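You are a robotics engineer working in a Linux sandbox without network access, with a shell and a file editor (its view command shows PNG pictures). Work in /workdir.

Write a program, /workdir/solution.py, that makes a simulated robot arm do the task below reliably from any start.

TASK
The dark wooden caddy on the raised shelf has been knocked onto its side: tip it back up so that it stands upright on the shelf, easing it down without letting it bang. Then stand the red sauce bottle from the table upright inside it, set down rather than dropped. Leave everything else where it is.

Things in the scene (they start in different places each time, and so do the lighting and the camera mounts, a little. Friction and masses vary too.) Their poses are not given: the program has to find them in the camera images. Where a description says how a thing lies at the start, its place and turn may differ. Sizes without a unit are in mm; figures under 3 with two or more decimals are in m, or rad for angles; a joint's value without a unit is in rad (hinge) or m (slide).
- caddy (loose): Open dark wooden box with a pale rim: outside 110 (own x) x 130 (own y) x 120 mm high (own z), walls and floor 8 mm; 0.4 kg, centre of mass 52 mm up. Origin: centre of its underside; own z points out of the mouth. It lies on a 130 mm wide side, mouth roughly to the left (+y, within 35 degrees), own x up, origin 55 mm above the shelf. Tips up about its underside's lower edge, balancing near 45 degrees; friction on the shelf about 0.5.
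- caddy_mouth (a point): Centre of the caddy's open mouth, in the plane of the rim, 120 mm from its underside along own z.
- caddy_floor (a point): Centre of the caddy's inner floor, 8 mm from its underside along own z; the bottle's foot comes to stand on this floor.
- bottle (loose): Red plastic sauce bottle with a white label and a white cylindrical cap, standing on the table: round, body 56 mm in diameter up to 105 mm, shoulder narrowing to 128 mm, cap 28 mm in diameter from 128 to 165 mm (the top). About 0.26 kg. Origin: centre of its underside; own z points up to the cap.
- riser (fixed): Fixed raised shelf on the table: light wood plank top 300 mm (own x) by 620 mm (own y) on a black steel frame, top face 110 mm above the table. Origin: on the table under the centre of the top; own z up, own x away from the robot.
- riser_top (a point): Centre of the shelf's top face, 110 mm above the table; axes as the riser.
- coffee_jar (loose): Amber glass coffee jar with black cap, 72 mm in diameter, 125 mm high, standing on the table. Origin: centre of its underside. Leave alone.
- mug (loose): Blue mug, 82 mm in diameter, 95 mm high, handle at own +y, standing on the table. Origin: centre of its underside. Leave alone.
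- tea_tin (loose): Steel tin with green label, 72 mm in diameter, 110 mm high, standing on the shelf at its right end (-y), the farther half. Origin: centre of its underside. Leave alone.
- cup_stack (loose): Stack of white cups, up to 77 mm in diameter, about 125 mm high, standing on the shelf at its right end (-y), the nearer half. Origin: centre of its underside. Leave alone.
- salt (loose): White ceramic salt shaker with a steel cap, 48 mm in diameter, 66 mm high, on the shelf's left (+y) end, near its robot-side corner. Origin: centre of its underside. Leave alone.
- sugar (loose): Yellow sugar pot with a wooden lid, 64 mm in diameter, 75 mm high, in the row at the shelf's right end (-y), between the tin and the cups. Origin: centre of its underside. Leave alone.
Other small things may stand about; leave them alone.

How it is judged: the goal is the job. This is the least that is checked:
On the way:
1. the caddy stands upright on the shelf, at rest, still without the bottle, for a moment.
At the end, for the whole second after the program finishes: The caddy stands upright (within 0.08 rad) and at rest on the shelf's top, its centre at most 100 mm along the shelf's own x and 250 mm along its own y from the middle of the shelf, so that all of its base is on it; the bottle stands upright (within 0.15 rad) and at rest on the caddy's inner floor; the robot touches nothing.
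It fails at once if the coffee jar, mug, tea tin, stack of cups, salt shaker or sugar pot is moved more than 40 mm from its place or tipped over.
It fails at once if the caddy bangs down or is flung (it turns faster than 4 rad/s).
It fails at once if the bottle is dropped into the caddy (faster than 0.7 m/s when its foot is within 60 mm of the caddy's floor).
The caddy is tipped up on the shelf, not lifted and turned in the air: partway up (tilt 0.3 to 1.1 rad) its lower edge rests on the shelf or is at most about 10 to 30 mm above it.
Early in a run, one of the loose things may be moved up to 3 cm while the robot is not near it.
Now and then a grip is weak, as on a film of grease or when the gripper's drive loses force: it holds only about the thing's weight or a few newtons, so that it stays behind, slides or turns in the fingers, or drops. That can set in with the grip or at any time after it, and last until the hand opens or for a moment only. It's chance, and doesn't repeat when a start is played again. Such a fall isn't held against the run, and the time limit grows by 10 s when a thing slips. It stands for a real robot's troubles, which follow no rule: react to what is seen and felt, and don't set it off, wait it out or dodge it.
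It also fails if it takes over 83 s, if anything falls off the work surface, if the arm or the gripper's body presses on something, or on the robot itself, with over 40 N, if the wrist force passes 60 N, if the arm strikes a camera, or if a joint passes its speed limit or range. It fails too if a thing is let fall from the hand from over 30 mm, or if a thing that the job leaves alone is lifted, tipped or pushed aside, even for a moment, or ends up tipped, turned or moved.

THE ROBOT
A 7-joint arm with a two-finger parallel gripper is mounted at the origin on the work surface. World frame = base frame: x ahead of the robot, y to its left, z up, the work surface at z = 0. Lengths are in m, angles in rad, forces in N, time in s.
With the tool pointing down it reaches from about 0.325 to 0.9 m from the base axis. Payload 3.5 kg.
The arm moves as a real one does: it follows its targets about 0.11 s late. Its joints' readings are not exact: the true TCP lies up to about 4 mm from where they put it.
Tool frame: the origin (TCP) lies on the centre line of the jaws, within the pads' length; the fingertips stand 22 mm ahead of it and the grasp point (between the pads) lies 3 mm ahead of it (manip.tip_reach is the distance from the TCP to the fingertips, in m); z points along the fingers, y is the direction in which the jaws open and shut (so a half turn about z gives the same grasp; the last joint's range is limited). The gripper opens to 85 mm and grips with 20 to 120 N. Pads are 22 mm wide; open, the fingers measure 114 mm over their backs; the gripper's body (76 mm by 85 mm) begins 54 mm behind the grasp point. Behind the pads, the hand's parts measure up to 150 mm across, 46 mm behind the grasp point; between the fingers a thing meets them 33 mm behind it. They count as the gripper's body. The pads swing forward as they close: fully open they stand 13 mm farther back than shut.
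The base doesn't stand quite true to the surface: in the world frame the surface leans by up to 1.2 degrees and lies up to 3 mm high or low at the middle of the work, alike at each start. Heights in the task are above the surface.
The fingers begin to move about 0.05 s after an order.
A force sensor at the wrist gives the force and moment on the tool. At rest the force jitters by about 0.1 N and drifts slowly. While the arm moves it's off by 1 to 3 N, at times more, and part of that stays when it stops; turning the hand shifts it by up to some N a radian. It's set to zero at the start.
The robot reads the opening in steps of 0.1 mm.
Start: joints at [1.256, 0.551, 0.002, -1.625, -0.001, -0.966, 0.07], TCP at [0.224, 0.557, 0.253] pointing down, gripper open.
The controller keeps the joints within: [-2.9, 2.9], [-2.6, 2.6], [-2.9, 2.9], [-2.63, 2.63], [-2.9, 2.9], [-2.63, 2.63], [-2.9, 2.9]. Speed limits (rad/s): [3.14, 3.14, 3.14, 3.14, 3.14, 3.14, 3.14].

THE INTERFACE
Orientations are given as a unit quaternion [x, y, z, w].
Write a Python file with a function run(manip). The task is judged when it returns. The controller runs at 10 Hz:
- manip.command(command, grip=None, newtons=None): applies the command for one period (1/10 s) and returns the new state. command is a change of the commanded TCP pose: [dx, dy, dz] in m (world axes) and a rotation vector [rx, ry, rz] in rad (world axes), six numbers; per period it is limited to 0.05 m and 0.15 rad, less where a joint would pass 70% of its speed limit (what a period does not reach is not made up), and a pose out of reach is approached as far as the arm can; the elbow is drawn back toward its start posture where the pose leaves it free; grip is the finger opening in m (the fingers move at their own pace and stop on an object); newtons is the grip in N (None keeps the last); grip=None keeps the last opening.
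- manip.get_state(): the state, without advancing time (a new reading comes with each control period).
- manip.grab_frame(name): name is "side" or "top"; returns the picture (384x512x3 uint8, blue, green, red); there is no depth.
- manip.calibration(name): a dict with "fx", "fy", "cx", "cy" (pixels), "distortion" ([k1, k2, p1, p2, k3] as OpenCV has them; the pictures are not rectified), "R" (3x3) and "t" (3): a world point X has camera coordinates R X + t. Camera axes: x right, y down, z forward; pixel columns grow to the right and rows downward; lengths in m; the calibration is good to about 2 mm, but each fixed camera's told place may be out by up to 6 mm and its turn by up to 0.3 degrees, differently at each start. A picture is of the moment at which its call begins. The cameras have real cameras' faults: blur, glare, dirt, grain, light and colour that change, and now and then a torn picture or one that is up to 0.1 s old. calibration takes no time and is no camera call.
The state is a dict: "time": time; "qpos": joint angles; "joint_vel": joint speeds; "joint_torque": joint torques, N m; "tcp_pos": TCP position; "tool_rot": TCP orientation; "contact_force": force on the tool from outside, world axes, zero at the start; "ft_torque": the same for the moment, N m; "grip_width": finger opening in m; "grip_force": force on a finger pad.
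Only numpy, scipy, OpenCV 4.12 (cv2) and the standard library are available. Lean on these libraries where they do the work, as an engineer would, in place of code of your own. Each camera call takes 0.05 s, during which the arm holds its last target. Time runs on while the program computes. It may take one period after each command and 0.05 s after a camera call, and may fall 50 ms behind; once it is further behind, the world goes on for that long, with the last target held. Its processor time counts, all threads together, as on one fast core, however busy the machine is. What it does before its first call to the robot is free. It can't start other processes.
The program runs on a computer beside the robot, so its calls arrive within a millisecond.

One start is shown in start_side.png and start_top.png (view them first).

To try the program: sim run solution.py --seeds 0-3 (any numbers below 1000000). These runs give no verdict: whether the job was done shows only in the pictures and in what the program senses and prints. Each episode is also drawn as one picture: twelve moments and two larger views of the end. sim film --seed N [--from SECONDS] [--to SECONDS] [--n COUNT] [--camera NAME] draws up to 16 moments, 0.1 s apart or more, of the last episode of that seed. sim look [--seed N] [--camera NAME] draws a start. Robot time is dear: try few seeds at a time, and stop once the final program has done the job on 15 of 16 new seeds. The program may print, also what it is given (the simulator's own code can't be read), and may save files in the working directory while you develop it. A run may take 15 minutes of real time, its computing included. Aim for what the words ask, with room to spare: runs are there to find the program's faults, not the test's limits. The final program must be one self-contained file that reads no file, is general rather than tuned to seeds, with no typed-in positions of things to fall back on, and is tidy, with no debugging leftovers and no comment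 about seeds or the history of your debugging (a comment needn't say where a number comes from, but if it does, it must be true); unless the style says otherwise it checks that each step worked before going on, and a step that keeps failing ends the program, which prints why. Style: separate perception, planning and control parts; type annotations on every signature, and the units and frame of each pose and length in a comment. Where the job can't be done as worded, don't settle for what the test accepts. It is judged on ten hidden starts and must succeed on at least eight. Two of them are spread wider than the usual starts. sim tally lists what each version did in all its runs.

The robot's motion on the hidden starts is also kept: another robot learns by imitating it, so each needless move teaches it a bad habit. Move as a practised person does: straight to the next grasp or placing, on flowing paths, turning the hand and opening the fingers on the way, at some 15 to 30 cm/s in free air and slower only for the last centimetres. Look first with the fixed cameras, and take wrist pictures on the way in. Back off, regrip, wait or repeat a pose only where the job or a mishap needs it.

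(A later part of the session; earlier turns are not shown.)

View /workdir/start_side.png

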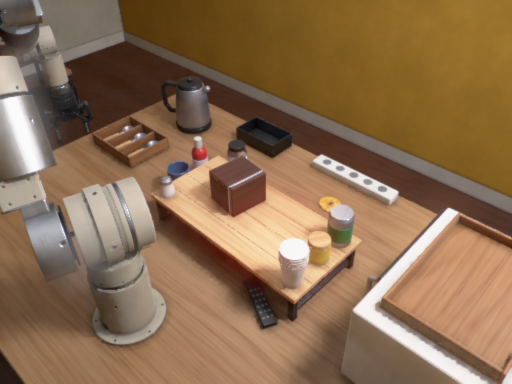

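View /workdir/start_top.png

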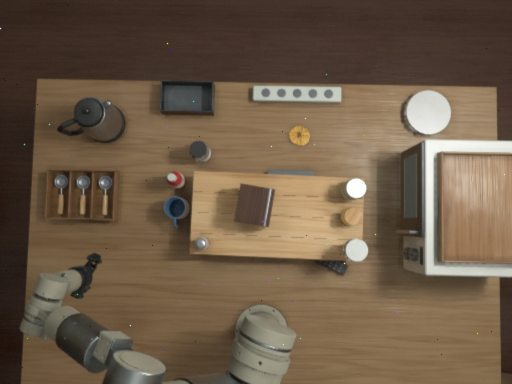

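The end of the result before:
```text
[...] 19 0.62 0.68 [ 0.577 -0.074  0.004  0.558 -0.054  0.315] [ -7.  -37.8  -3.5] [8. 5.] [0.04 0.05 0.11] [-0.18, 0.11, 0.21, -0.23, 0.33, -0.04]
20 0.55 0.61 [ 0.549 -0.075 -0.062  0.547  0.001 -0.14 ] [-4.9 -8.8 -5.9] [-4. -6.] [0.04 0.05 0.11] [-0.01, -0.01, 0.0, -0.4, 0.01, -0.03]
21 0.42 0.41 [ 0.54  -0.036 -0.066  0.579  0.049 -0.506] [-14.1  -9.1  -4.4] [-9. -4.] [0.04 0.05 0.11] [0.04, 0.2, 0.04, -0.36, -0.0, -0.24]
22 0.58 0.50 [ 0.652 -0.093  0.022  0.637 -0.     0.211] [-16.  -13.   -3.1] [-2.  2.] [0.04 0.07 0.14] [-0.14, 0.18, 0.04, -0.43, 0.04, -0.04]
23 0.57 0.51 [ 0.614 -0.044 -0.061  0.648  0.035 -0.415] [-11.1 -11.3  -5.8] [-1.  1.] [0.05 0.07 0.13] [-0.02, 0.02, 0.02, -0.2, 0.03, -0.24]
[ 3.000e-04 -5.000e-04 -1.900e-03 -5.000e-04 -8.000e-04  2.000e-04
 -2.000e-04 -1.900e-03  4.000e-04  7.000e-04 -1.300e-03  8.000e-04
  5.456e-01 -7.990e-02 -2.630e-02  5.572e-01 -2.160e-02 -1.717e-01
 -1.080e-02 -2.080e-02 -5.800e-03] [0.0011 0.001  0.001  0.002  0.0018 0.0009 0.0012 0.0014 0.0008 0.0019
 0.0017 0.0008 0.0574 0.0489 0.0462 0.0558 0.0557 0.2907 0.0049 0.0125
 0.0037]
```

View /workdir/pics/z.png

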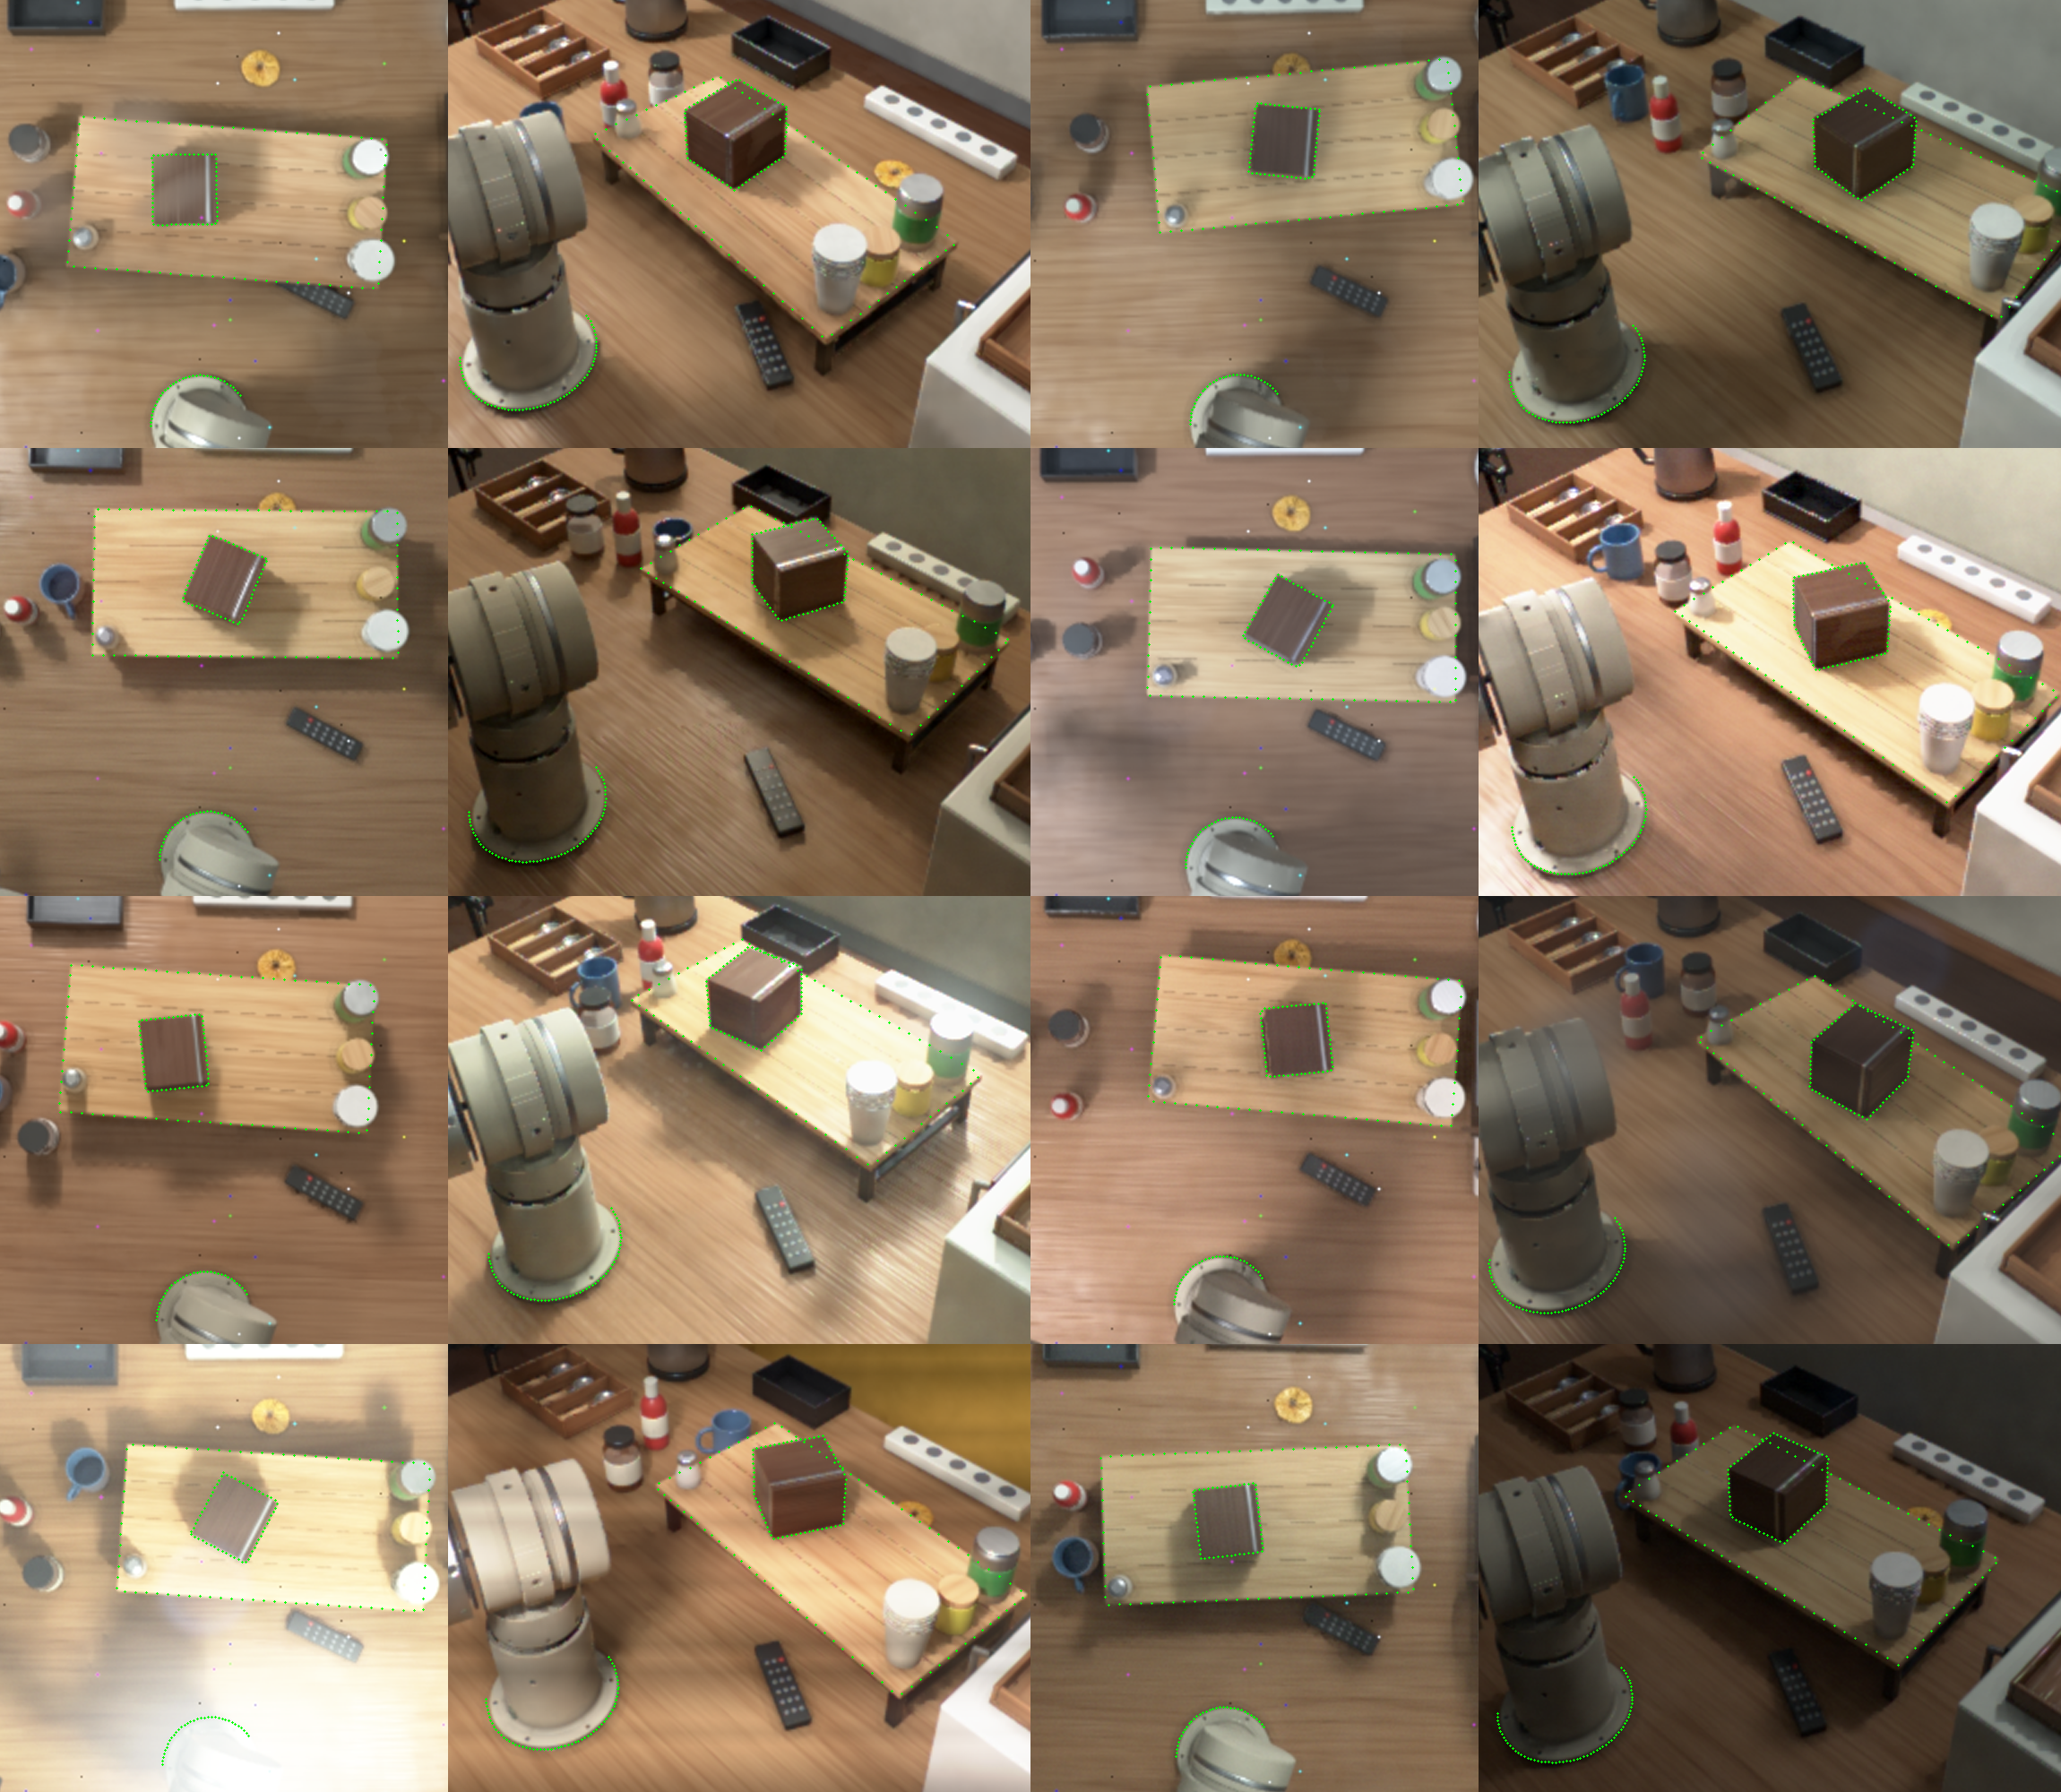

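```bash
cd /workdir; cat > dev/probe.py <<'E'
import pickle, numpy as np
from scipy.spatial.transform import Rotation as R
def run(m):
    s=m.get_state(); P=s['tcp_pos'].copy(); Q=R.from_quat(s['tool_rot']); log=[]; imgs=[]
    def step(p,q,g=0.0):
        nonlocal P,Q,s
        s=m.command(np.r_[p-P,(q*Q.inv()).as_rotvec()],grip=g,newtons=40); P=p.copy();Q=q
        log.append((P,Q.as_quat(),s))
    def go(p,q=None,v=0.3):
        q=Q if q is None else q; p=np.array(p,float); p0=P.copy();q0=Q; rv=(q*q0.inv()).as_rotvec()
        n=int(max(np.linalg.norm(p-p0)/v,np.linalg.norm(rv)/0.9)*15)+2
        for i in range(1,n+1):
            u=i/n;u=u*u*(3-2*u); step(p0+u*(p-p0),R.from_rotvec(u*rv)*q0)
    def down(yaw,pitch=0): return R.from_euler('z',yaw)*R.from_euler('x',pitch)*R.from_matrix([[0,1,0],[1,0,0],[0,0,-1]])
    def touch(x,y,z):
        go([x,y,0.30],down(0)); go([x,y,z+0.022+0.016])
        for i in range(3): step(P,Q)
        f0=s['contact_force'].copy()
        for i in range(40):
            step(P-[0,0,0.001],Q)
            if s['contact_force'][2]-f0[2]>6: break
        a=s; step(P,Q);step(P,Q)
        print('touch',z,P.round(4),a['tcp_pos'].round(4),s['tcp_pos'].round(4),(s['contact_force']-f0).round(1),round(s['time'],1))
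        imgs.append((s,m.grab_frame('top'),m.grab_frame('side')))
        go([x,y,0.30])
    try:
        touch(0.22,0.42,0);touch(0.55,0.17,.11);touch(0.76,0.15,0);touch(0.72,-0.25,0);touch(0.52,-0.15,.11);touch(0.38,-0.15,.11)
        go([.55,0.05,.36],down(0,-0.95));go([.55,0.05,.36],down(0.5,-0.95));go([.65,0.05,.36],down(-0.5,-0.95));go([.6,-0.05,.36],down(-0.5,0.6));go([.5,-0.05,.36],down(0.5,0.6))
        for i in range(5):step(P,Q,0.04)
    finally: pickle.dump((log,imgs,{n:m.calibration(n) for n in('top','side')}),open('/workdir/data/probe.pkl','wb'))
E
sim run dev/probe.py --seeds 0; ls -t pics | head -3
```

```text
seed 0: ran (50.2 s)
  peaks (forces smoothed over 0.04 s; joint_speed as a share of its limit): {'wrist_N': 26.03, 'joint_speed': 0.42}
  printed:
    touch 0 [0.22  0.42  0.036] [0.2206 0.421  0.0434] [0.2207 0.4219 0.0422] [-1.5  1.3  3.6] 3.1
    touch 0.11 [0.55 0.17 0.12] [0.5512 0.1704 0.1273] [0.5512 0.1704 0.1273] [-5.1  0.6 19.5] 11.1
    touch 0 [0.76  0.15  0.012] [0.7612 0.1504 0.0194] [0.7612 0.1504 0.0193] [-4.   0.7 12.8] 18.1
    touch 0 [ 0.72  -0.25   0.018] [ 0.7212 -0.2496  0.0258] [ 0.7212 -0.2496  0.0258] [-3.7  3.2 16.1] 26.0
    touch 0.11 [ 0.52  -0.15   0.126] [ 0.5212 -0.1496  0.1327] [ 0.5212 -0.1496  0.1326] [-2.2  2.5 13.9] 32.6
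    touch 0.11 [ 0.38  -0.15   0.125] [ 0.3812 -0.1495  0.1316] [ 0.3812 -0.1495  0.1315] [-1.6  3.8 22.2] 38.3
seed 0 drawn, picture: /workdir/pics/film_25_0.png
1 run
film_25_0.png
z.png
m_side.png
```

View /workdir/pics/film_25_0.png

```bash
cd /workdir/dev; cat > a1.py <<'E'
import pickle,numpy as np
np.set_printoptions(suppress=True,linewidth=200,precision=4)
from scipy.spatial.transform import Rotation as R
log,imgs,cal=pickle.load(open('../data/probe.pkl','rb'))
for i,(P,Q,s) in enumerate(log):
    if i<115 or (i>400 and i%3==0): print(round(s['time'],2),P,((s['tcp_pos']-P)*1000).round(1),((R.from_quat(s['tool_rot'])*R.from_quat(Q).inv()).as_rotvec()).round(3),s['contact_force'].round(1),s['grip_width'],round(s['grip_force'],1),s['qpos'].round(2) if i>400 else '')
E
python3 a1.py
```

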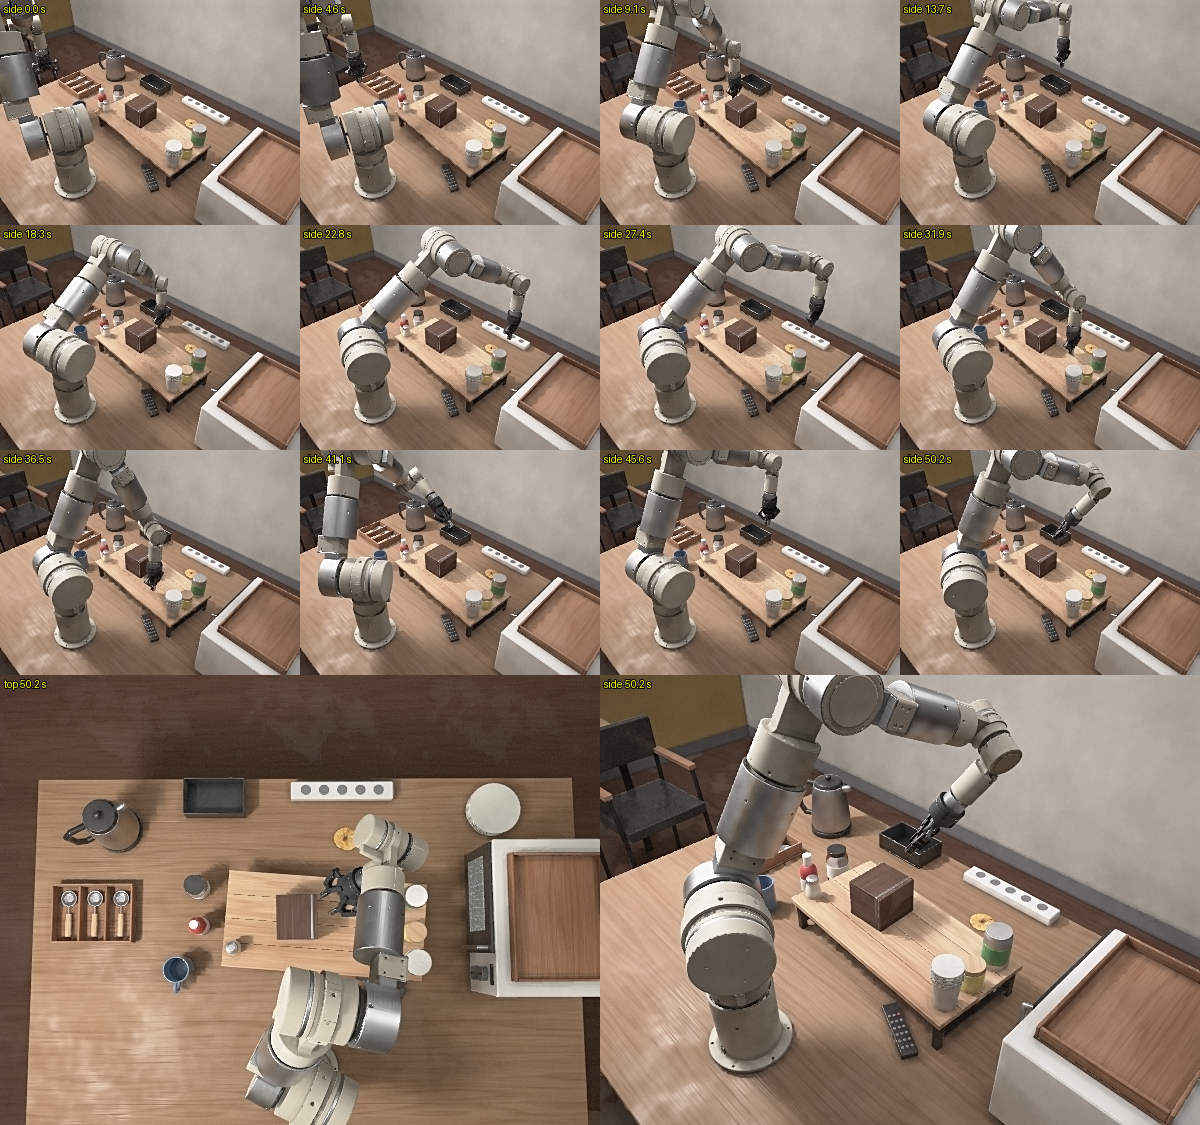

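```text
0.1 [0.2229 0.5515 0.2497] [-0.2  4.6 -1.7] [ 0.     0.    -0.009] [-0.3  0.8 -0.3] 0.079864 0.0 
0.2 [0.2226 0.539  0.2545] [ 0.  12.2 -3.7] [ 0.001  0.    -0.029] [-0.8  2.1 -0.3] 0.066196 0.0 
0.3 [0.2222 0.5209 0.2614] [ 0.9 17.8 -4.2] [ 0.003 -0.001 -0.047] [-0.5  1.2  0.4] 0.051590000000000004 0.0 
0.4 [0.2217 0.4994 0.2696] [ 1.4 21.7 -4.7] [ 0.004 -0.001 -0.059] [-1.1  0.7  0.4] 0.036180000000000004 0.0 
0.5 [0.2213 0.4768 0.2783] [ 1.5 23.2 -4.6] [ 0.004 -0.001 -0.065] [-0.5  0.5  0.3] 0.020234000000000002 0.0 
0.6 [0.2208 0.4553 0.2865] [ 1.8 22.3 -3.5] [ 0.005 -0.001 -0.064] [-1.1 -0.2 -0.1] 0.00469 0.0 
0.7 [0.2204 0.4372 0.2934] [ 1.6 19.6 -1.7] [ 0.007 -0.002 -0.055] [-1.4 -0.4  0.1] 0.0 0.0 
0.8 [0.2201 0.4247 0.2982] [ 1.5 14.6  0.9] [ 0.009 -0.002 -0.041] [-1.1 -0.4 -0.3] 0.0 0.0 
0.9 [0.22 0.42 0.3 ] [1.4 6.9 4.3] [ 0.011 -0.003 -0.021] [-1.  -1.3 -0. ] 0.0 0.0 
1.0 [0.22   0.42   0.2967] [1.3 1.6 9.5] [ 0.012 -0.003 -0.005] [-0.5 -0.3  0.3] 0.0 0.0 
1.1 [0.22   0.42   0.2873] [ 1.8  1.2 15.1] [ 0.012 -0.003 -0.002] [-0.3  0.1  0.6] 0.0 0.0 
1.2 [0.22   0.42   0.2728] [ 1.6  1.2 19.5] [ 0.011 -0.002 -0.001] [0.  0.8 0.3] 0.0 0.0 
1.3 [0.22  0.42  0.254] [ 1.5  0.9 23.3] [ 0.009 -0.001 -0.   ] [-1.4 -0.1  0.3] 0.0 0.0 
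1.4 [0.22   0.42   0.2321] [ 1.4  1.  26.8] [ 0.009 -0.001  0.   ] [-0.5  1.2 -0. ] 0.0 0.0 
1.5 [0.22   0.42   0.2078] [ 1.3  1.1 29.2] [ 0.009 -0.001  0.   ] [-0.3  0.8  0.2] 0.0 0.0 
1.6 [0.22   0.42   0.1821] [ 1.3  1.1 30.7] [ 0.008 -0.001  0.   ] [-0.5  0.9  0.5] 0.0 0.0 
1.7 [0.22   0.42   0.1559] [ 1.2  1.1 31.2] [ 0.008 -0.     0.001] [-0.6  0.1  0. ] 0.0 0.0 
1.8 [0.22   0.42   0.1302] [ 1.1  1.1 30.6] [0.007 0.    0.001] [-1.2  0.5 -0.3] 0.0 0.0 
1.9 [0.22   0.42   0.1059] [ 1.   1.1 29. ] [0.006 0.    0.001] [-0.2 -0.1 -0.1] 0.0 0.0 
2.0 [0.22  0.42  0.084] [ 1.   0.8 26.6] [0.006 0.    0.001] [-0.6 -0.1 -0. ] 0.0 0.0 
2.1 [0.22   0.42   0.0652] [ 1.1  0.4 23.1] [ 0.005 -0.     0.001] [-0.7  0.1  0.2] 0.0 0.0 
2.2 [0.22   0.42   0.0507] [ 1.   0.2 18.6] [0.004 0.    0.001] [-1.4 -0.2 -0.4] 0.0 0.0 
2.3 [0.22   0.42   0.0413] [ 0.8  0.  13.1] [0.004 0.001 0.001] [-0.6  0.8 -0.2] 0.0 0.0 
2.4 [0.22  0.42  0.038] [ 0.6 -0.3  7.4] [0.004 0.001 0.001] [-0.6  0.1 -1.1] 0.0 0.0 
2.5 [0.22  0.42  0.038] [0.4 0.4 5.7] [0.006 0.    0.   ] [-6.4 -0.9 19.6] -0.0 0.0 
2.6 [0.22  0.42  0.038] [0.7 0.8 5.6] [ 0.009 -0.     0.   ] [-4.5 -0.6 16.3] -0.0 0.0 
2.7 [0.22  0.42  0.038] [0.8 0.9 5.7] [ 0.009 -0.     0.   ] [-3.9 -0.5 14.3] -0.0 0.0 
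2.8 [0.22  0.42  0.037] [0.9 0.9 6.8] [ 0.01  -0.001  0.   ] [-4.1 -0.9 15.3] -0.0 0.0 
2.9 [0.22  0.42  0.036] [0.6 1.  7.4] [ 0.009 -0.    -0.   ] [-8.  -1.3 26.4] -0.0 0.0 
3.0 [0.22  0.42  0.036] [0.7 1.9 6.7] [ 0.011 -0.001  0.001] [-6.2  0.2 20.4] -0.0 0.0 
3.1 [0.22  0.42  0.036] [0.7 1.9 6.2] [ 0.011 -0.001  0.001] [-5.4  0.8 17.9] -0.0 0.0 
3.3 [0.22   0.42   0.0394] [0.8 1.9 2.9] [ 0.011 -0.001  0.001] [-4.1  0.6 13.9] -0.0 0.0 
3.4 [0.22   0.42   0.0488] [ 0.4 -0.2 -5. ] [0.006 0.001 0.   ] [-0.9 -0.4 -1. ] 0.0 0.0 
3.5 [0.22   0.42   0.0635] [  0.6  -0.5 -10.3] [ 0.006  0.001 -0.   ] [-0.3  0.5 -1.4] 0.0 0.0 
3.6 [0.22   0.42   0.0823] [  1.    0.1 -13.7] [ 0.008 -0.    -0.   ] [-1.   0.3 -1.4] 0.0 0.0 
3.7 [0.22   0.42   0.1044] [  0.8   0.3 -16.8] [ 0.009 -0.    -0.002] [-0.7 -0.3 -0.3] 0.0 0.0 
3.8 [0.22   0.42   0.1289] [  0.8   0.4 -19.1] [ 0.009 -0.    -0.001] [-0.2 -0.3  0.1] 0.0 0.0 
3.9 [0.22   0.42   0.1548] [  0.8   0.4 -20.5] [ 0.01  -0.    -0.002] [-0.3 -0.4 -1.3] 0.0 0.0 
4.0 [0.22   0.42   0.1812] [  0.7   0.4 -20.9] [ 0.011 -0.001 -0.001] [-1.4  0.6 -0.5] 0.0 0.0 
4.1 [0.22   0.42   0.2071] [  0.7   0.4 -20.4] [ 0.012 -0.001 -0.002] [-0.2 -0.5 -0.1] 0.0 0.0 
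4.2 [0.22   0.42   0.2316] [  0.6   0.3 -18.9] [ 0.012 -0.001 -0.002] [ 0.1 -0.7  0.7] 0.0 0.0 
4.3 [0.22   0.42   0.2537] [  0.6   0.2 -16.5] [ 0.013 -0.001 -0.002] [-0.3 -0.2  0.6] 0.0 0.0 
4.4 [0.22   0.42   0.2725] [  0.5   0.1 -13.1] [ 0.014 -0.001 -0.001] [-1.3  0.5  0.3] 0.0 0.0 
4.5 [0.22   0.42   0.2872] [ 0.6 -0.1 -8.8] [ 0.014 -0.001 -0.002] [-0.4  0.2 -0.1] 0.0 0.0 
4.6 [0.22   0.42   0.2966] [ 0.6 -0.1 -3.5] [ 0.015 -0.001 -0.002] [-0.2  0.5  0.4] 0.0 0.0 
4.7 [0.22 0.42 0.3 ] [ 0.7 -0.1  2.7] [ 0.015 -0.002 -0.001] [-0.7 -0.3  0.9] 0.0 0.0 
4.8 [0.222  0.4185 0.3   ] [-1.1  1.5  5.6] [ 0.012 -0.001 -0.001] [-0.6  0.2 -0. ] 0.0 0.0 
4.9 [0.2277 0.4142 0.3   ] [-5.2  4.3  5.5] [ 0.01  -0.     0.002] [-1.1  0.3 -0.1] 0.0 0.0 
5.0 [0.2367 0.4073 0.3   ] [-7.9  7.2  5.5] [ 0.009 -0.001  0.003] [-0.7  0.2 -0.1] 0.0 0.0 
5.1 [0.2488 0.3982 0.3   ] [-10.5   9.3   5.3] [ 0.008 -0.001  0.002] [-1.8  0.6 -0.8] 0.0 0.0 
5.2 [0.2634 0.3871 0.3   ] [-13.3  10.9   4.9] [ 0.006 -0.     0.001] [-0.9 -0.5 -0.8] 0.0 0.0 
5.3 [0.2802 0.3744 0.3   ] [-15.6  12.7   5. ] [ 0.006 -0.     0.001] [-0.4 -0.  -0.5] 0.0 0.0 
5.4 [0.299  0.3602 0.3   ] [-17.8  13.9   5.2] [ 0.007 -0.     0.   ] [-1.6  1.  -1.1] 0.0 0.0 
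5.5 [0.3192 0.3449 0.3   ] [-19.4  15.1   5.2] [ 0.008 -0.001  0.   ] [-1.7 -0.4  0. ] 0.0 0.0 
5.6 [0.3405 0.3287 0.3   ] [-20.5  16.2   5.2] [ 0.008 -0.001 -0.   ] [-1.1  0.4  0.3] 0.0 0.0 
5.7 [0.3626 0.312  0.3   ] [-21.5  16.8   5.1] [ 0.008 -0.001 -0.   ] [-0.8 -0.1  0.6] 0.0 0.0 
5.8 [0.385 0.295 0.3  ] [-21.9  17.1   5. ] [ 0.007 -0.001 -0.001] [-0.1 -0.1  0.3] 0.0 0.0 
5.9 [0.4074 0.278  0.3   ] [-22.1  17.2   5. ] [ 0.007 -0.001 -0.001] [-0.6 -1.2  0.8] 0.0 0.0 
6.0 [0.4295 0.2613 0.3   ] [-21.8  16.9   4.9] [ 0.007 -0.    -0.001] [0.3 0.8 0.7] 0.0 0.0 
6.1 [0.4508 0.2451 0.3   ] [-20.9  15.6   4.8] [ 0.007 -0.    -0.003] [-0.1  0.6  0.5] 0.0 0.0 
6.2 [0.471  0.2298 0.3   ] [-19.7  14.3   4.7] [ 0.006 -0.    -0.004] [-0.8 -0.1  0.4] 0.0 0.0 
6.3 [0.4898 0.2156 0.3   ] [-18.4  13.1   4.5] [ 0.006  0.    -0.004] [-1.4 -1.   0.1] 0.0 0.0 
6.4 [0.5066 0.2029 0.3   ] [-16.7  11.8   4.2] [ 0.006  0.001 -0.004] [-0.7 -0.  -0.7] 0.0 0.0 
6.5 [0.5212 0.1918 0.3   ] [-14.7  10.2   4. ] [ 0.007  0.001 -0.005] [-1.4 -0.2 -0.5] 0.0 0.0 
6.6 [0.5333 0.1827 0.3   ] [-12.1   8.1   3.8] [ 0.007  0.002 -0.005] [-0.7 -0.5 -0.3] 0.0 0.0 
6.7 [0.5423 0.1758 0.3   ] [-9.1  5.6  3.6] [ 0.007  0.002 -0.005] [ 0.8 -0.3  0.4] 0.0 0.0 
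6.8 [0.548  0.1715 0.3   ] [-5.6  3.8  3.9] [ 0.007  0.001 -0.004] [-0.4 -0.3 -0.2] 0.0 0.0 
6.9 [0.55 0.17 0.3 ] [-1.8  1.6  4.5] [ 0.008  0.    -0.003] [-0.4 -0.2  0.8] 0.0 0.0 
7.0 [0.55   0.17   0.2948] [0.4 0.4 9.7] [ 0.009 -0.001 -0.001] [-0.8  0.1  0.6] 0.0 0.0 
7.1 [0.55   0.17   0.2808] [ 1.9  1.1 19.5] [ 0.01  -0.005  0.   ] [-0.2  0.5  1.7] 0.0 0.0 
7.2 [0.55   0.17   0.2606] [ 1.7  1.  26.1] [ 0.01  -0.004  0.001] [-1.   0.2  0.9] 0.0 0.0 
7.3 [0.55   0.17   0.2366] [ 1.5  0.7 29.9] [ 0.008 -0.003  0.002] [-0.7  0.   0.2] 0.0 0.0 
7.4 [0.55   0.17   0.2114] [ 1.3  0.9 31.3] [ 0.008 -0.002  0.002] [-0.9  0.5  1.2] 0.0 0.0 
7.5 [0.55   0.17   0.1874] [ 1.   0.9 30.1] [ 0.007 -0.     0.002] [-0.9  0.3  0.1] 0.0 0.0 
7.6 [0.55   0.17   0.1672] [ 0.7  0.8 26.1] [0.007 0.001 0.002] [-0.7  0.4 -0.9] 0.0 0.0 
7.7 [0.55   0.17   0.1532] [ 0.3  0.7 19.5] [0.007 0.003 0.003] [-0.8  0.5 -1.3] 0.0 0.0 
7.8 [0.55  0.17  0.148] [-0.2  0.5 10.3] [0.006 0.004 0.002] [-0.4  0.6 -1. ] 0.0 0.0 
7.9 [0.55  0.17  0.148] [0.2 0.5 5. ] [0.007 0.003 0.002] [-0.6  0.4 -0.5] 0.0 0.0 
8.0 [0.55  0.17  0.148] [1.2 0.8 5.4] [ 0.009 -0.001  0.   ] [-0.6  0.1  0.1] 0.0 0.0 
8.1 [0.55  0.17  0.148] [1.4 0.8 5.9] [ 0.01  -0.002 -0.   ] [-0.4  0.3  0.2] 0.0 0.0 
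8.2 [0.55  0.17  0.147] [1.5 0.7 6.9] [ 0.01  -0.002 -0.   ] [-0.6  0.2  0.1] 0.0 0.0 
8.3 [0.55  0.17  0.146] [1.4 0.6 7.3] [ 0.01  -0.003 -0.   ] [-0.5  0.1  0. ] 0.0 0.0 
8.4 [0.55  0.17  0.145] [1.4 0.6 7.3] [ 0.01  -0.002 -0.   ] [-0.6 -0.1  0.3] 0.0 0.0 
8.5 [0.55  0.17  0.144] [1.2 0.5 6.8] [ 0.009 -0.002 -0.   ] [-0.5  0.2 -0. ] 0.0 0.0 
8.6 [0.55  0.17  0.143] [1.2 0.4 6.6] [ 0.009 -0.001 -0.   ] [-0.5  0.  -0.1] 0.0 0.0 
8.7 [0.55  0.17  0.142] [1.1 0.4 6.5] [ 0.009 -0.001 -0.   ] [-0.5 -0.   0. ] 0.0 0.0 
8.8 [0.55  0.17  0.141] [1.1 0.4 6.5] [ 0.009 -0.001 -0.   ] [-0.4  0.1 -0.1] 0.0 0.0 
8.9 [0.55 0.17 0.14] [1.1 0.4 6.4] [ 0.009 -0.001 -0.   ] [-0.6  0.  -0.1] 0.0 0.0 
9.0 [0.55  0.17  0.139] [1.1 0.4 6.4] [ 0.009 -0.001 -0.   ] [-0.7 -0.1  0.2] 0.0 0.0 
9.1 [0.55  0.17  0.138] [1.1 0.4 6.4] [ 0.009 -0.001 -0.   ] [-0.8  0.1  0. ] 0.0 0.0 
9.2 [0.55  0.17  0.137] [1.1 0.4 6.4] [ 0.009 -0.001 -0.   ] [-0.6 -0.1 -0.1] 0.0 0.0 
9.3 [0.55  0.17  0.136] [1.1 0.4 6.4] [ 0.009 -0.001 -0.   ] [-0.6 -0.1 -0. ] 0.0 0.0 
9.4 [0.55  0.17  0.135] [1.1 0.4 6.4] [ 0.009 -0.001 -0.   ] [-0.6  0.1  0.2] 0.0 0.0 
9.5 [0.55  0.17  0.134] [1.1 0.4 6.4] [ 0.009 -0.001 -0.   ] [-0.7  0.1 -0. ] 0.0 0.0 
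9.6 [0.55  0.17  0.133] [1.1 0.4 6.4] [ 0.009 -0.001 -0.   ] [-0.3 -0.1  0.4] 0.0 0.0 
9.7 [0.55  0.17  0.132] [1.1 0.4 6.4] [ 0.009 -0.001 -0.   ] [-0.6 -0.   0.1] 0.0 0.0 
9.8 [0.55  0.17  0.131] [1.1 0.4 6.4] [ 0.009 -0.001 -0.   ] [-0.6  0.1  0. ] 0.0 0.0 
9.9 [0.55 0.17 0.13] [1.1 0.4 6.4] [ 0.009 -0.001 -0.   ] [-0.8  0.2 -0. ] 0.0 0.0 
10.0 [0.55  0.17  0.129] [1.1 0.4 6.4] [ 0.009 -0.001 -0.   ] [-0.5  0.1  0. ] 0.0 0.0 
10.1 [0.55  0.17  0.128] [1.1 0.4 6.4] [ 0.009 -0.001 -0.   ] [-0.5  0.   0.2] 0.0 0.0 
10.2 [0.55  0.17  0.127] [1.1 0.4 6.4] [ 0.009 -0.001 -0.   ] [-0.6  0.2  0. ] 0.0 0.0 
10.3 [0.55  0.17  0.126] [1.1 0.4 6.4] [ 0.009 -0.001 -0.   ] [-0.5 -0.1  0.2] 0.0 0.0 
10.4 [0.55  0.17  0.125] [1.1 0.4 6.4] [ 0.009 -0.001 -0.   ] [-0.7  0.2  0.1] 0.0 0.0 
10.5 [0.55  0.17  0.124] [1.1 0.4 6.4] [ 0.009 -0.001 -0.   ] [-0.5  0.2  0.3] 0.0 0.0 
10.6 [0.55  0.17  0.123] [1.1 0.4 6.4] [ 0.009 -0.001 -0.   ] [-0.3  0.1  0.3] 0.0 0.0 
10.7 [0.55  0.17  0.122] [1.1 0.4 6.4] [ 0.009 -0.001 -0.   ] [-0.2  0.   0.3] 0.0 0.0 
10.8 [0.55  0.17  0.121] [1.1 0.4 6.4] [ 0.009 -0.001 -0.   ] [-1.1  0.2  3.6] 0.0 2.0 
10.9 [0.55 0.17 0.12] [1.2 0.4 7.3] [ 0.009 -0.001 -0.   ] [-3.6  0.9 13.7] -0.0 6.9 
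11.0 [0.55 0.17 0.12] [1.2 0.4 7.3] [ 0.009 -0.001 -0.   ] [-5.   1.  18.2] -0.0 9.2 
11.1 [0.55 0.17 0.12] [1.2 0.4 7.3] [ 0.009 -0.001 -0.   ] [-5.5  0.9 19.7] -0.0 9.8 
11.3 [0.55   0.17   0.1242] [1.2 0.4 3.1] [ 0.009 -0.001 -0.   ] [-4.8  0.7 16.1] -0.0 8.0 
11.4 [0.55   0.17   0.1357] [-0.1  0.1 -7. ] [ 0.008  0.002 -0.   ] [-0.5 -0.1 -1.7] 0.0 0.0 
11.5 [0.55   0.17   0.1529] [ -0.6  -0.  -13.4] [ 0.007  0.004 -0.   ] [-0.6 -0.1 -2.5] 0.0 0.0 
11.6 [0.55   0.17   0.1741] [  0.7   0.4 -16.4] [ 0.009  0.001 -0.   ] [-0.9  0.1 -0.4] 0.0 0.0 
11.7 [0.55   0.17   0.1978] [  0.9   0.6 -18.7] [ 0.01 -0.   -0.  ] [-1.  -0.6 -0. ] 0.0 0.0 
40.9 [0.5435 0.0423 0.3577] [-7.2 -7.6 -1.7] [0.057 0.006 0.004] [-0.1  0.2 -0.7] 0.0 0.0 [ 0.65  0.62 -0.21 -1.68 -0.64 -1.35 -0.81]
41.2 [0.55 0.05 0.36] [0.8 0.5 2.3] [ 0.011  0.003 -0.009] [ 0.1  0.1 -1.1] 0.0 0.0 [ 0.69  0.68 -0.23 -1.61 -0.67 -1.42 -0.8 ]
41.5 [0.55 0.05 0.36] [ 1.2 -0.2  5.6] [ 0.009 -0.001 -0.067] [-0.5 -0.1 -1.4] 0.0 0.0 [ 0.72  0.65 -0.25 -1.69 -0.72 -1.33 -0.82]
41.8 [0.55 0.05 0.36] [ 0.8 -0.2  6.8] [ 0.01  -0.    -0.072] [-1.2 -0.6 -0.6] 0.0 0.0 [ 0.79  0.58 -0.29 -1.84 -0.85 -1.16 -0.84]
42.1 [0.55 0.05 0.36] [ 0.  -0.7  7.6] [ 0.01   0.001 -0.021] [-1.3 -0.7 -1. ] 0.0 0.0 [ 0.83  0.53 -0.33 -1.95 -0.96 -1.02 -0.85]
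42.4 [0.5574 0.05   0.36  ] [-2.8  0.8  6.1] [0.009 0.002 0.039] [-1.4 -0.1 -1. ] 0.0 0.0 [ 0.83  0.55 -0.34 -1.92 -0.94 -1.03 -0.86]
42.7 [0.5759 0.05   0.36  ] [-5.7  0.3  5.7] [0.007 0.001 0.071] [-0.6 -0.3 -0.6] 0.0 0.0 [ 0.79  0.63 -0.33 -1.77 -0.82 -1.15 -0.88]
43.0 [0.6  0.05 0.36] [-7.   0.6  4.5] [0.006 0.    0.086] [-0.4 -0.1 -0.4] 0.0 0.0 [ 0.7   0.74 -0.3  -1.54 -0.68 -1.35 -0.9 ]
43.3 [0.6241 0.05   0.36  ] [-6.4  0.6  2.9] [0.005 0.    0.082] [-0.2 -1.3 -0. ] 0.0 0.0 [ 0.6   0.86 -0.27 -1.27 -0.57 -1.58 -0.88]
43.6 [0.6426 0.05   0.36  ] [-3.8  0.1  1.3] [0.005 0.001 0.057] [ 0.1 -0.4 -1.3] 0.0 0.0 [ 0.51  0.97 -0.24 -1.02 -0.51 -1.8  -0.85]
43.9 [0.65 0.05 0.36] [ 0.6 -0.6  0. ] [0.005 0.001 0.014] [-0.  -0.3 -0.7] 0.0 0.0 [ 0.45  1.03 -0.21 -0.87 -0.48 -1.93 -0.82]
44.2 [0.6483 0.0466 0.36  ] [1.9 3.2 4.1] [-0.017  0.01   0.002] [ 0.1  0.1 -0.6] 0.0 0.0 [ 0.44  1.02 -0.2  -0.87 -0.47 -1.93 -0.81]
44.5 [0.6437 0.0374 0.36  ] [2.7 4.  6. ] [-0.041  0.021  0.001] [ 0.3  0.3 -0.9] 0.0 0.0 [ 0.42  0.94 -0.19 -0.94 -0.41 -1.84 -0.8 ]
44.8 [0.637  0.0241 0.36  ] [3.2 5.  7. ] [-0.058  0.03   0.   ] [ 0.   0.2 -0.9] 0.0 0.0 [ 0.38  0.82 -0.17 -1.05 -0.32 -1.69 -0.81]
45.1 [0.6291 0.0083 0.36  ] [3.1 5.3 8.1] [-0.068  0.034 -0.   ] [-0.4 -0.2 -0.3] 0.0 0.0 [ 0.3   0.69 -0.15 -1.19 -0.2  -1.51 -0.86]
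45.4 [ 0.6209 -0.0083  0.36  ] [2.6 5.  9.1] [-0.07   0.035 -0.001] [ 0.   0.3 -0. ] 0.0 0.0 [ 0.18  0.56 -0.12 -1.32 -0.04 -1.33 -0.98]
45.7 [ 0.613  -0.0241  0.36  ] [1.8 4.2 9.6] [-0.065  0.032 -0.001] [-0.7  0.3  0.5] 0.0 0.0 [ 0.02  0.46 -0.06 -1.44  0.15 -1.18 -1.16]
46.0 [ 0.6063 -0.0374  0.36  ] [1.  2.9 9.6] [-0.054  0.024 -0.002] [ 0.1 -0.4  0.2] 0.0 0.0 [-0.16  0.41 -0.   -1.52  0.36 -1.11 -1.38]
46.3 [ 0.6017 -0.0466  0.36  ] [0.4 0.9 9.2] [-0.034  0.013 -0.003] [-0.1 -0.6 -0.1] 0.0 0.0 [-0.31  0.39  0.05 -1.58  0.54 -1.1  -1.56]
46.6 [ 0.6  -0.05  0.36] [ 0.3 -1.1  8.9] [-0.006 -0.005 -0.004] [ 0.1 -0.5  0.9] 0.0 0.0 [-0.39  0.39  0.08 -1.6   0.63 -1.1  -1.66]
46.9 [ 0.5926 -0.05    0.36  ] [4.2 1.5 5.8] [ 0.008 -0.005 -0.036] [0.1 0.5 0.7] 0.0 0.0 [-0.41  0.4   0.11 -1.6   0.63 -1.13 -1.7 ]
47.2 [ 0.5741 -0.05    0.36  ] [8.  0.7 5.3] [ 0.008 -0.003 -0.071] [ 0.1 -0.1 -0.2] 0.0 0.0 [-0.45  0.41  0.15 -1.58  0.59 -1.21 -1.8 ]
47.5 [ 0.55 -0.05  0.36] [9.6 0.4 5.1] [ 0.009 -0.001 -0.086] [-0.4 -0.2  0.4] 0.0 0.0 [-0.48  0.44  0.2  -1.55  0.52 -1.34 -1.95]
47.8 [ 0.5259 -0.05    0.36  ] [9.3 0.4 4.9] [ 0.009  0.001 -0.082] [-0.3 -0.1  0.3] 0.0 0.0 [-0.5   0.46  0.26 -1.52  0.44 -1.45 -2.1 ]
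48.1 [ 0.5074 -0.05    0.36  ] [ 7.  -0.4  4.8] [ 0.009  0.003 -0.06 ] [-0.4 -0.1 -0.4] 0.0 0.0 [-0.5   0.47  0.29 -1.51  0.37 -1.54 -2.23]
48.4 [ 0.5  -0.05  0.36] [2.6 0.2 5.2] [ 0.009  0.004 -0.016] [-0.5  0.3  0.5] 0.0 0.0 [-0.49  0.47  0.31 -1.51  0.33 -1.58 -2.3 ]
48.7 [ 0.5  -0.05  0.36] [1.2 0.3 5.4] [ 0.008  0.003 -0.   ] [-0.8 -0.3  0.6] 0.035778000000000004 0.0 [-0.48  0.47  0.3  -1.51  0.32 -1.58 -2.31]
```

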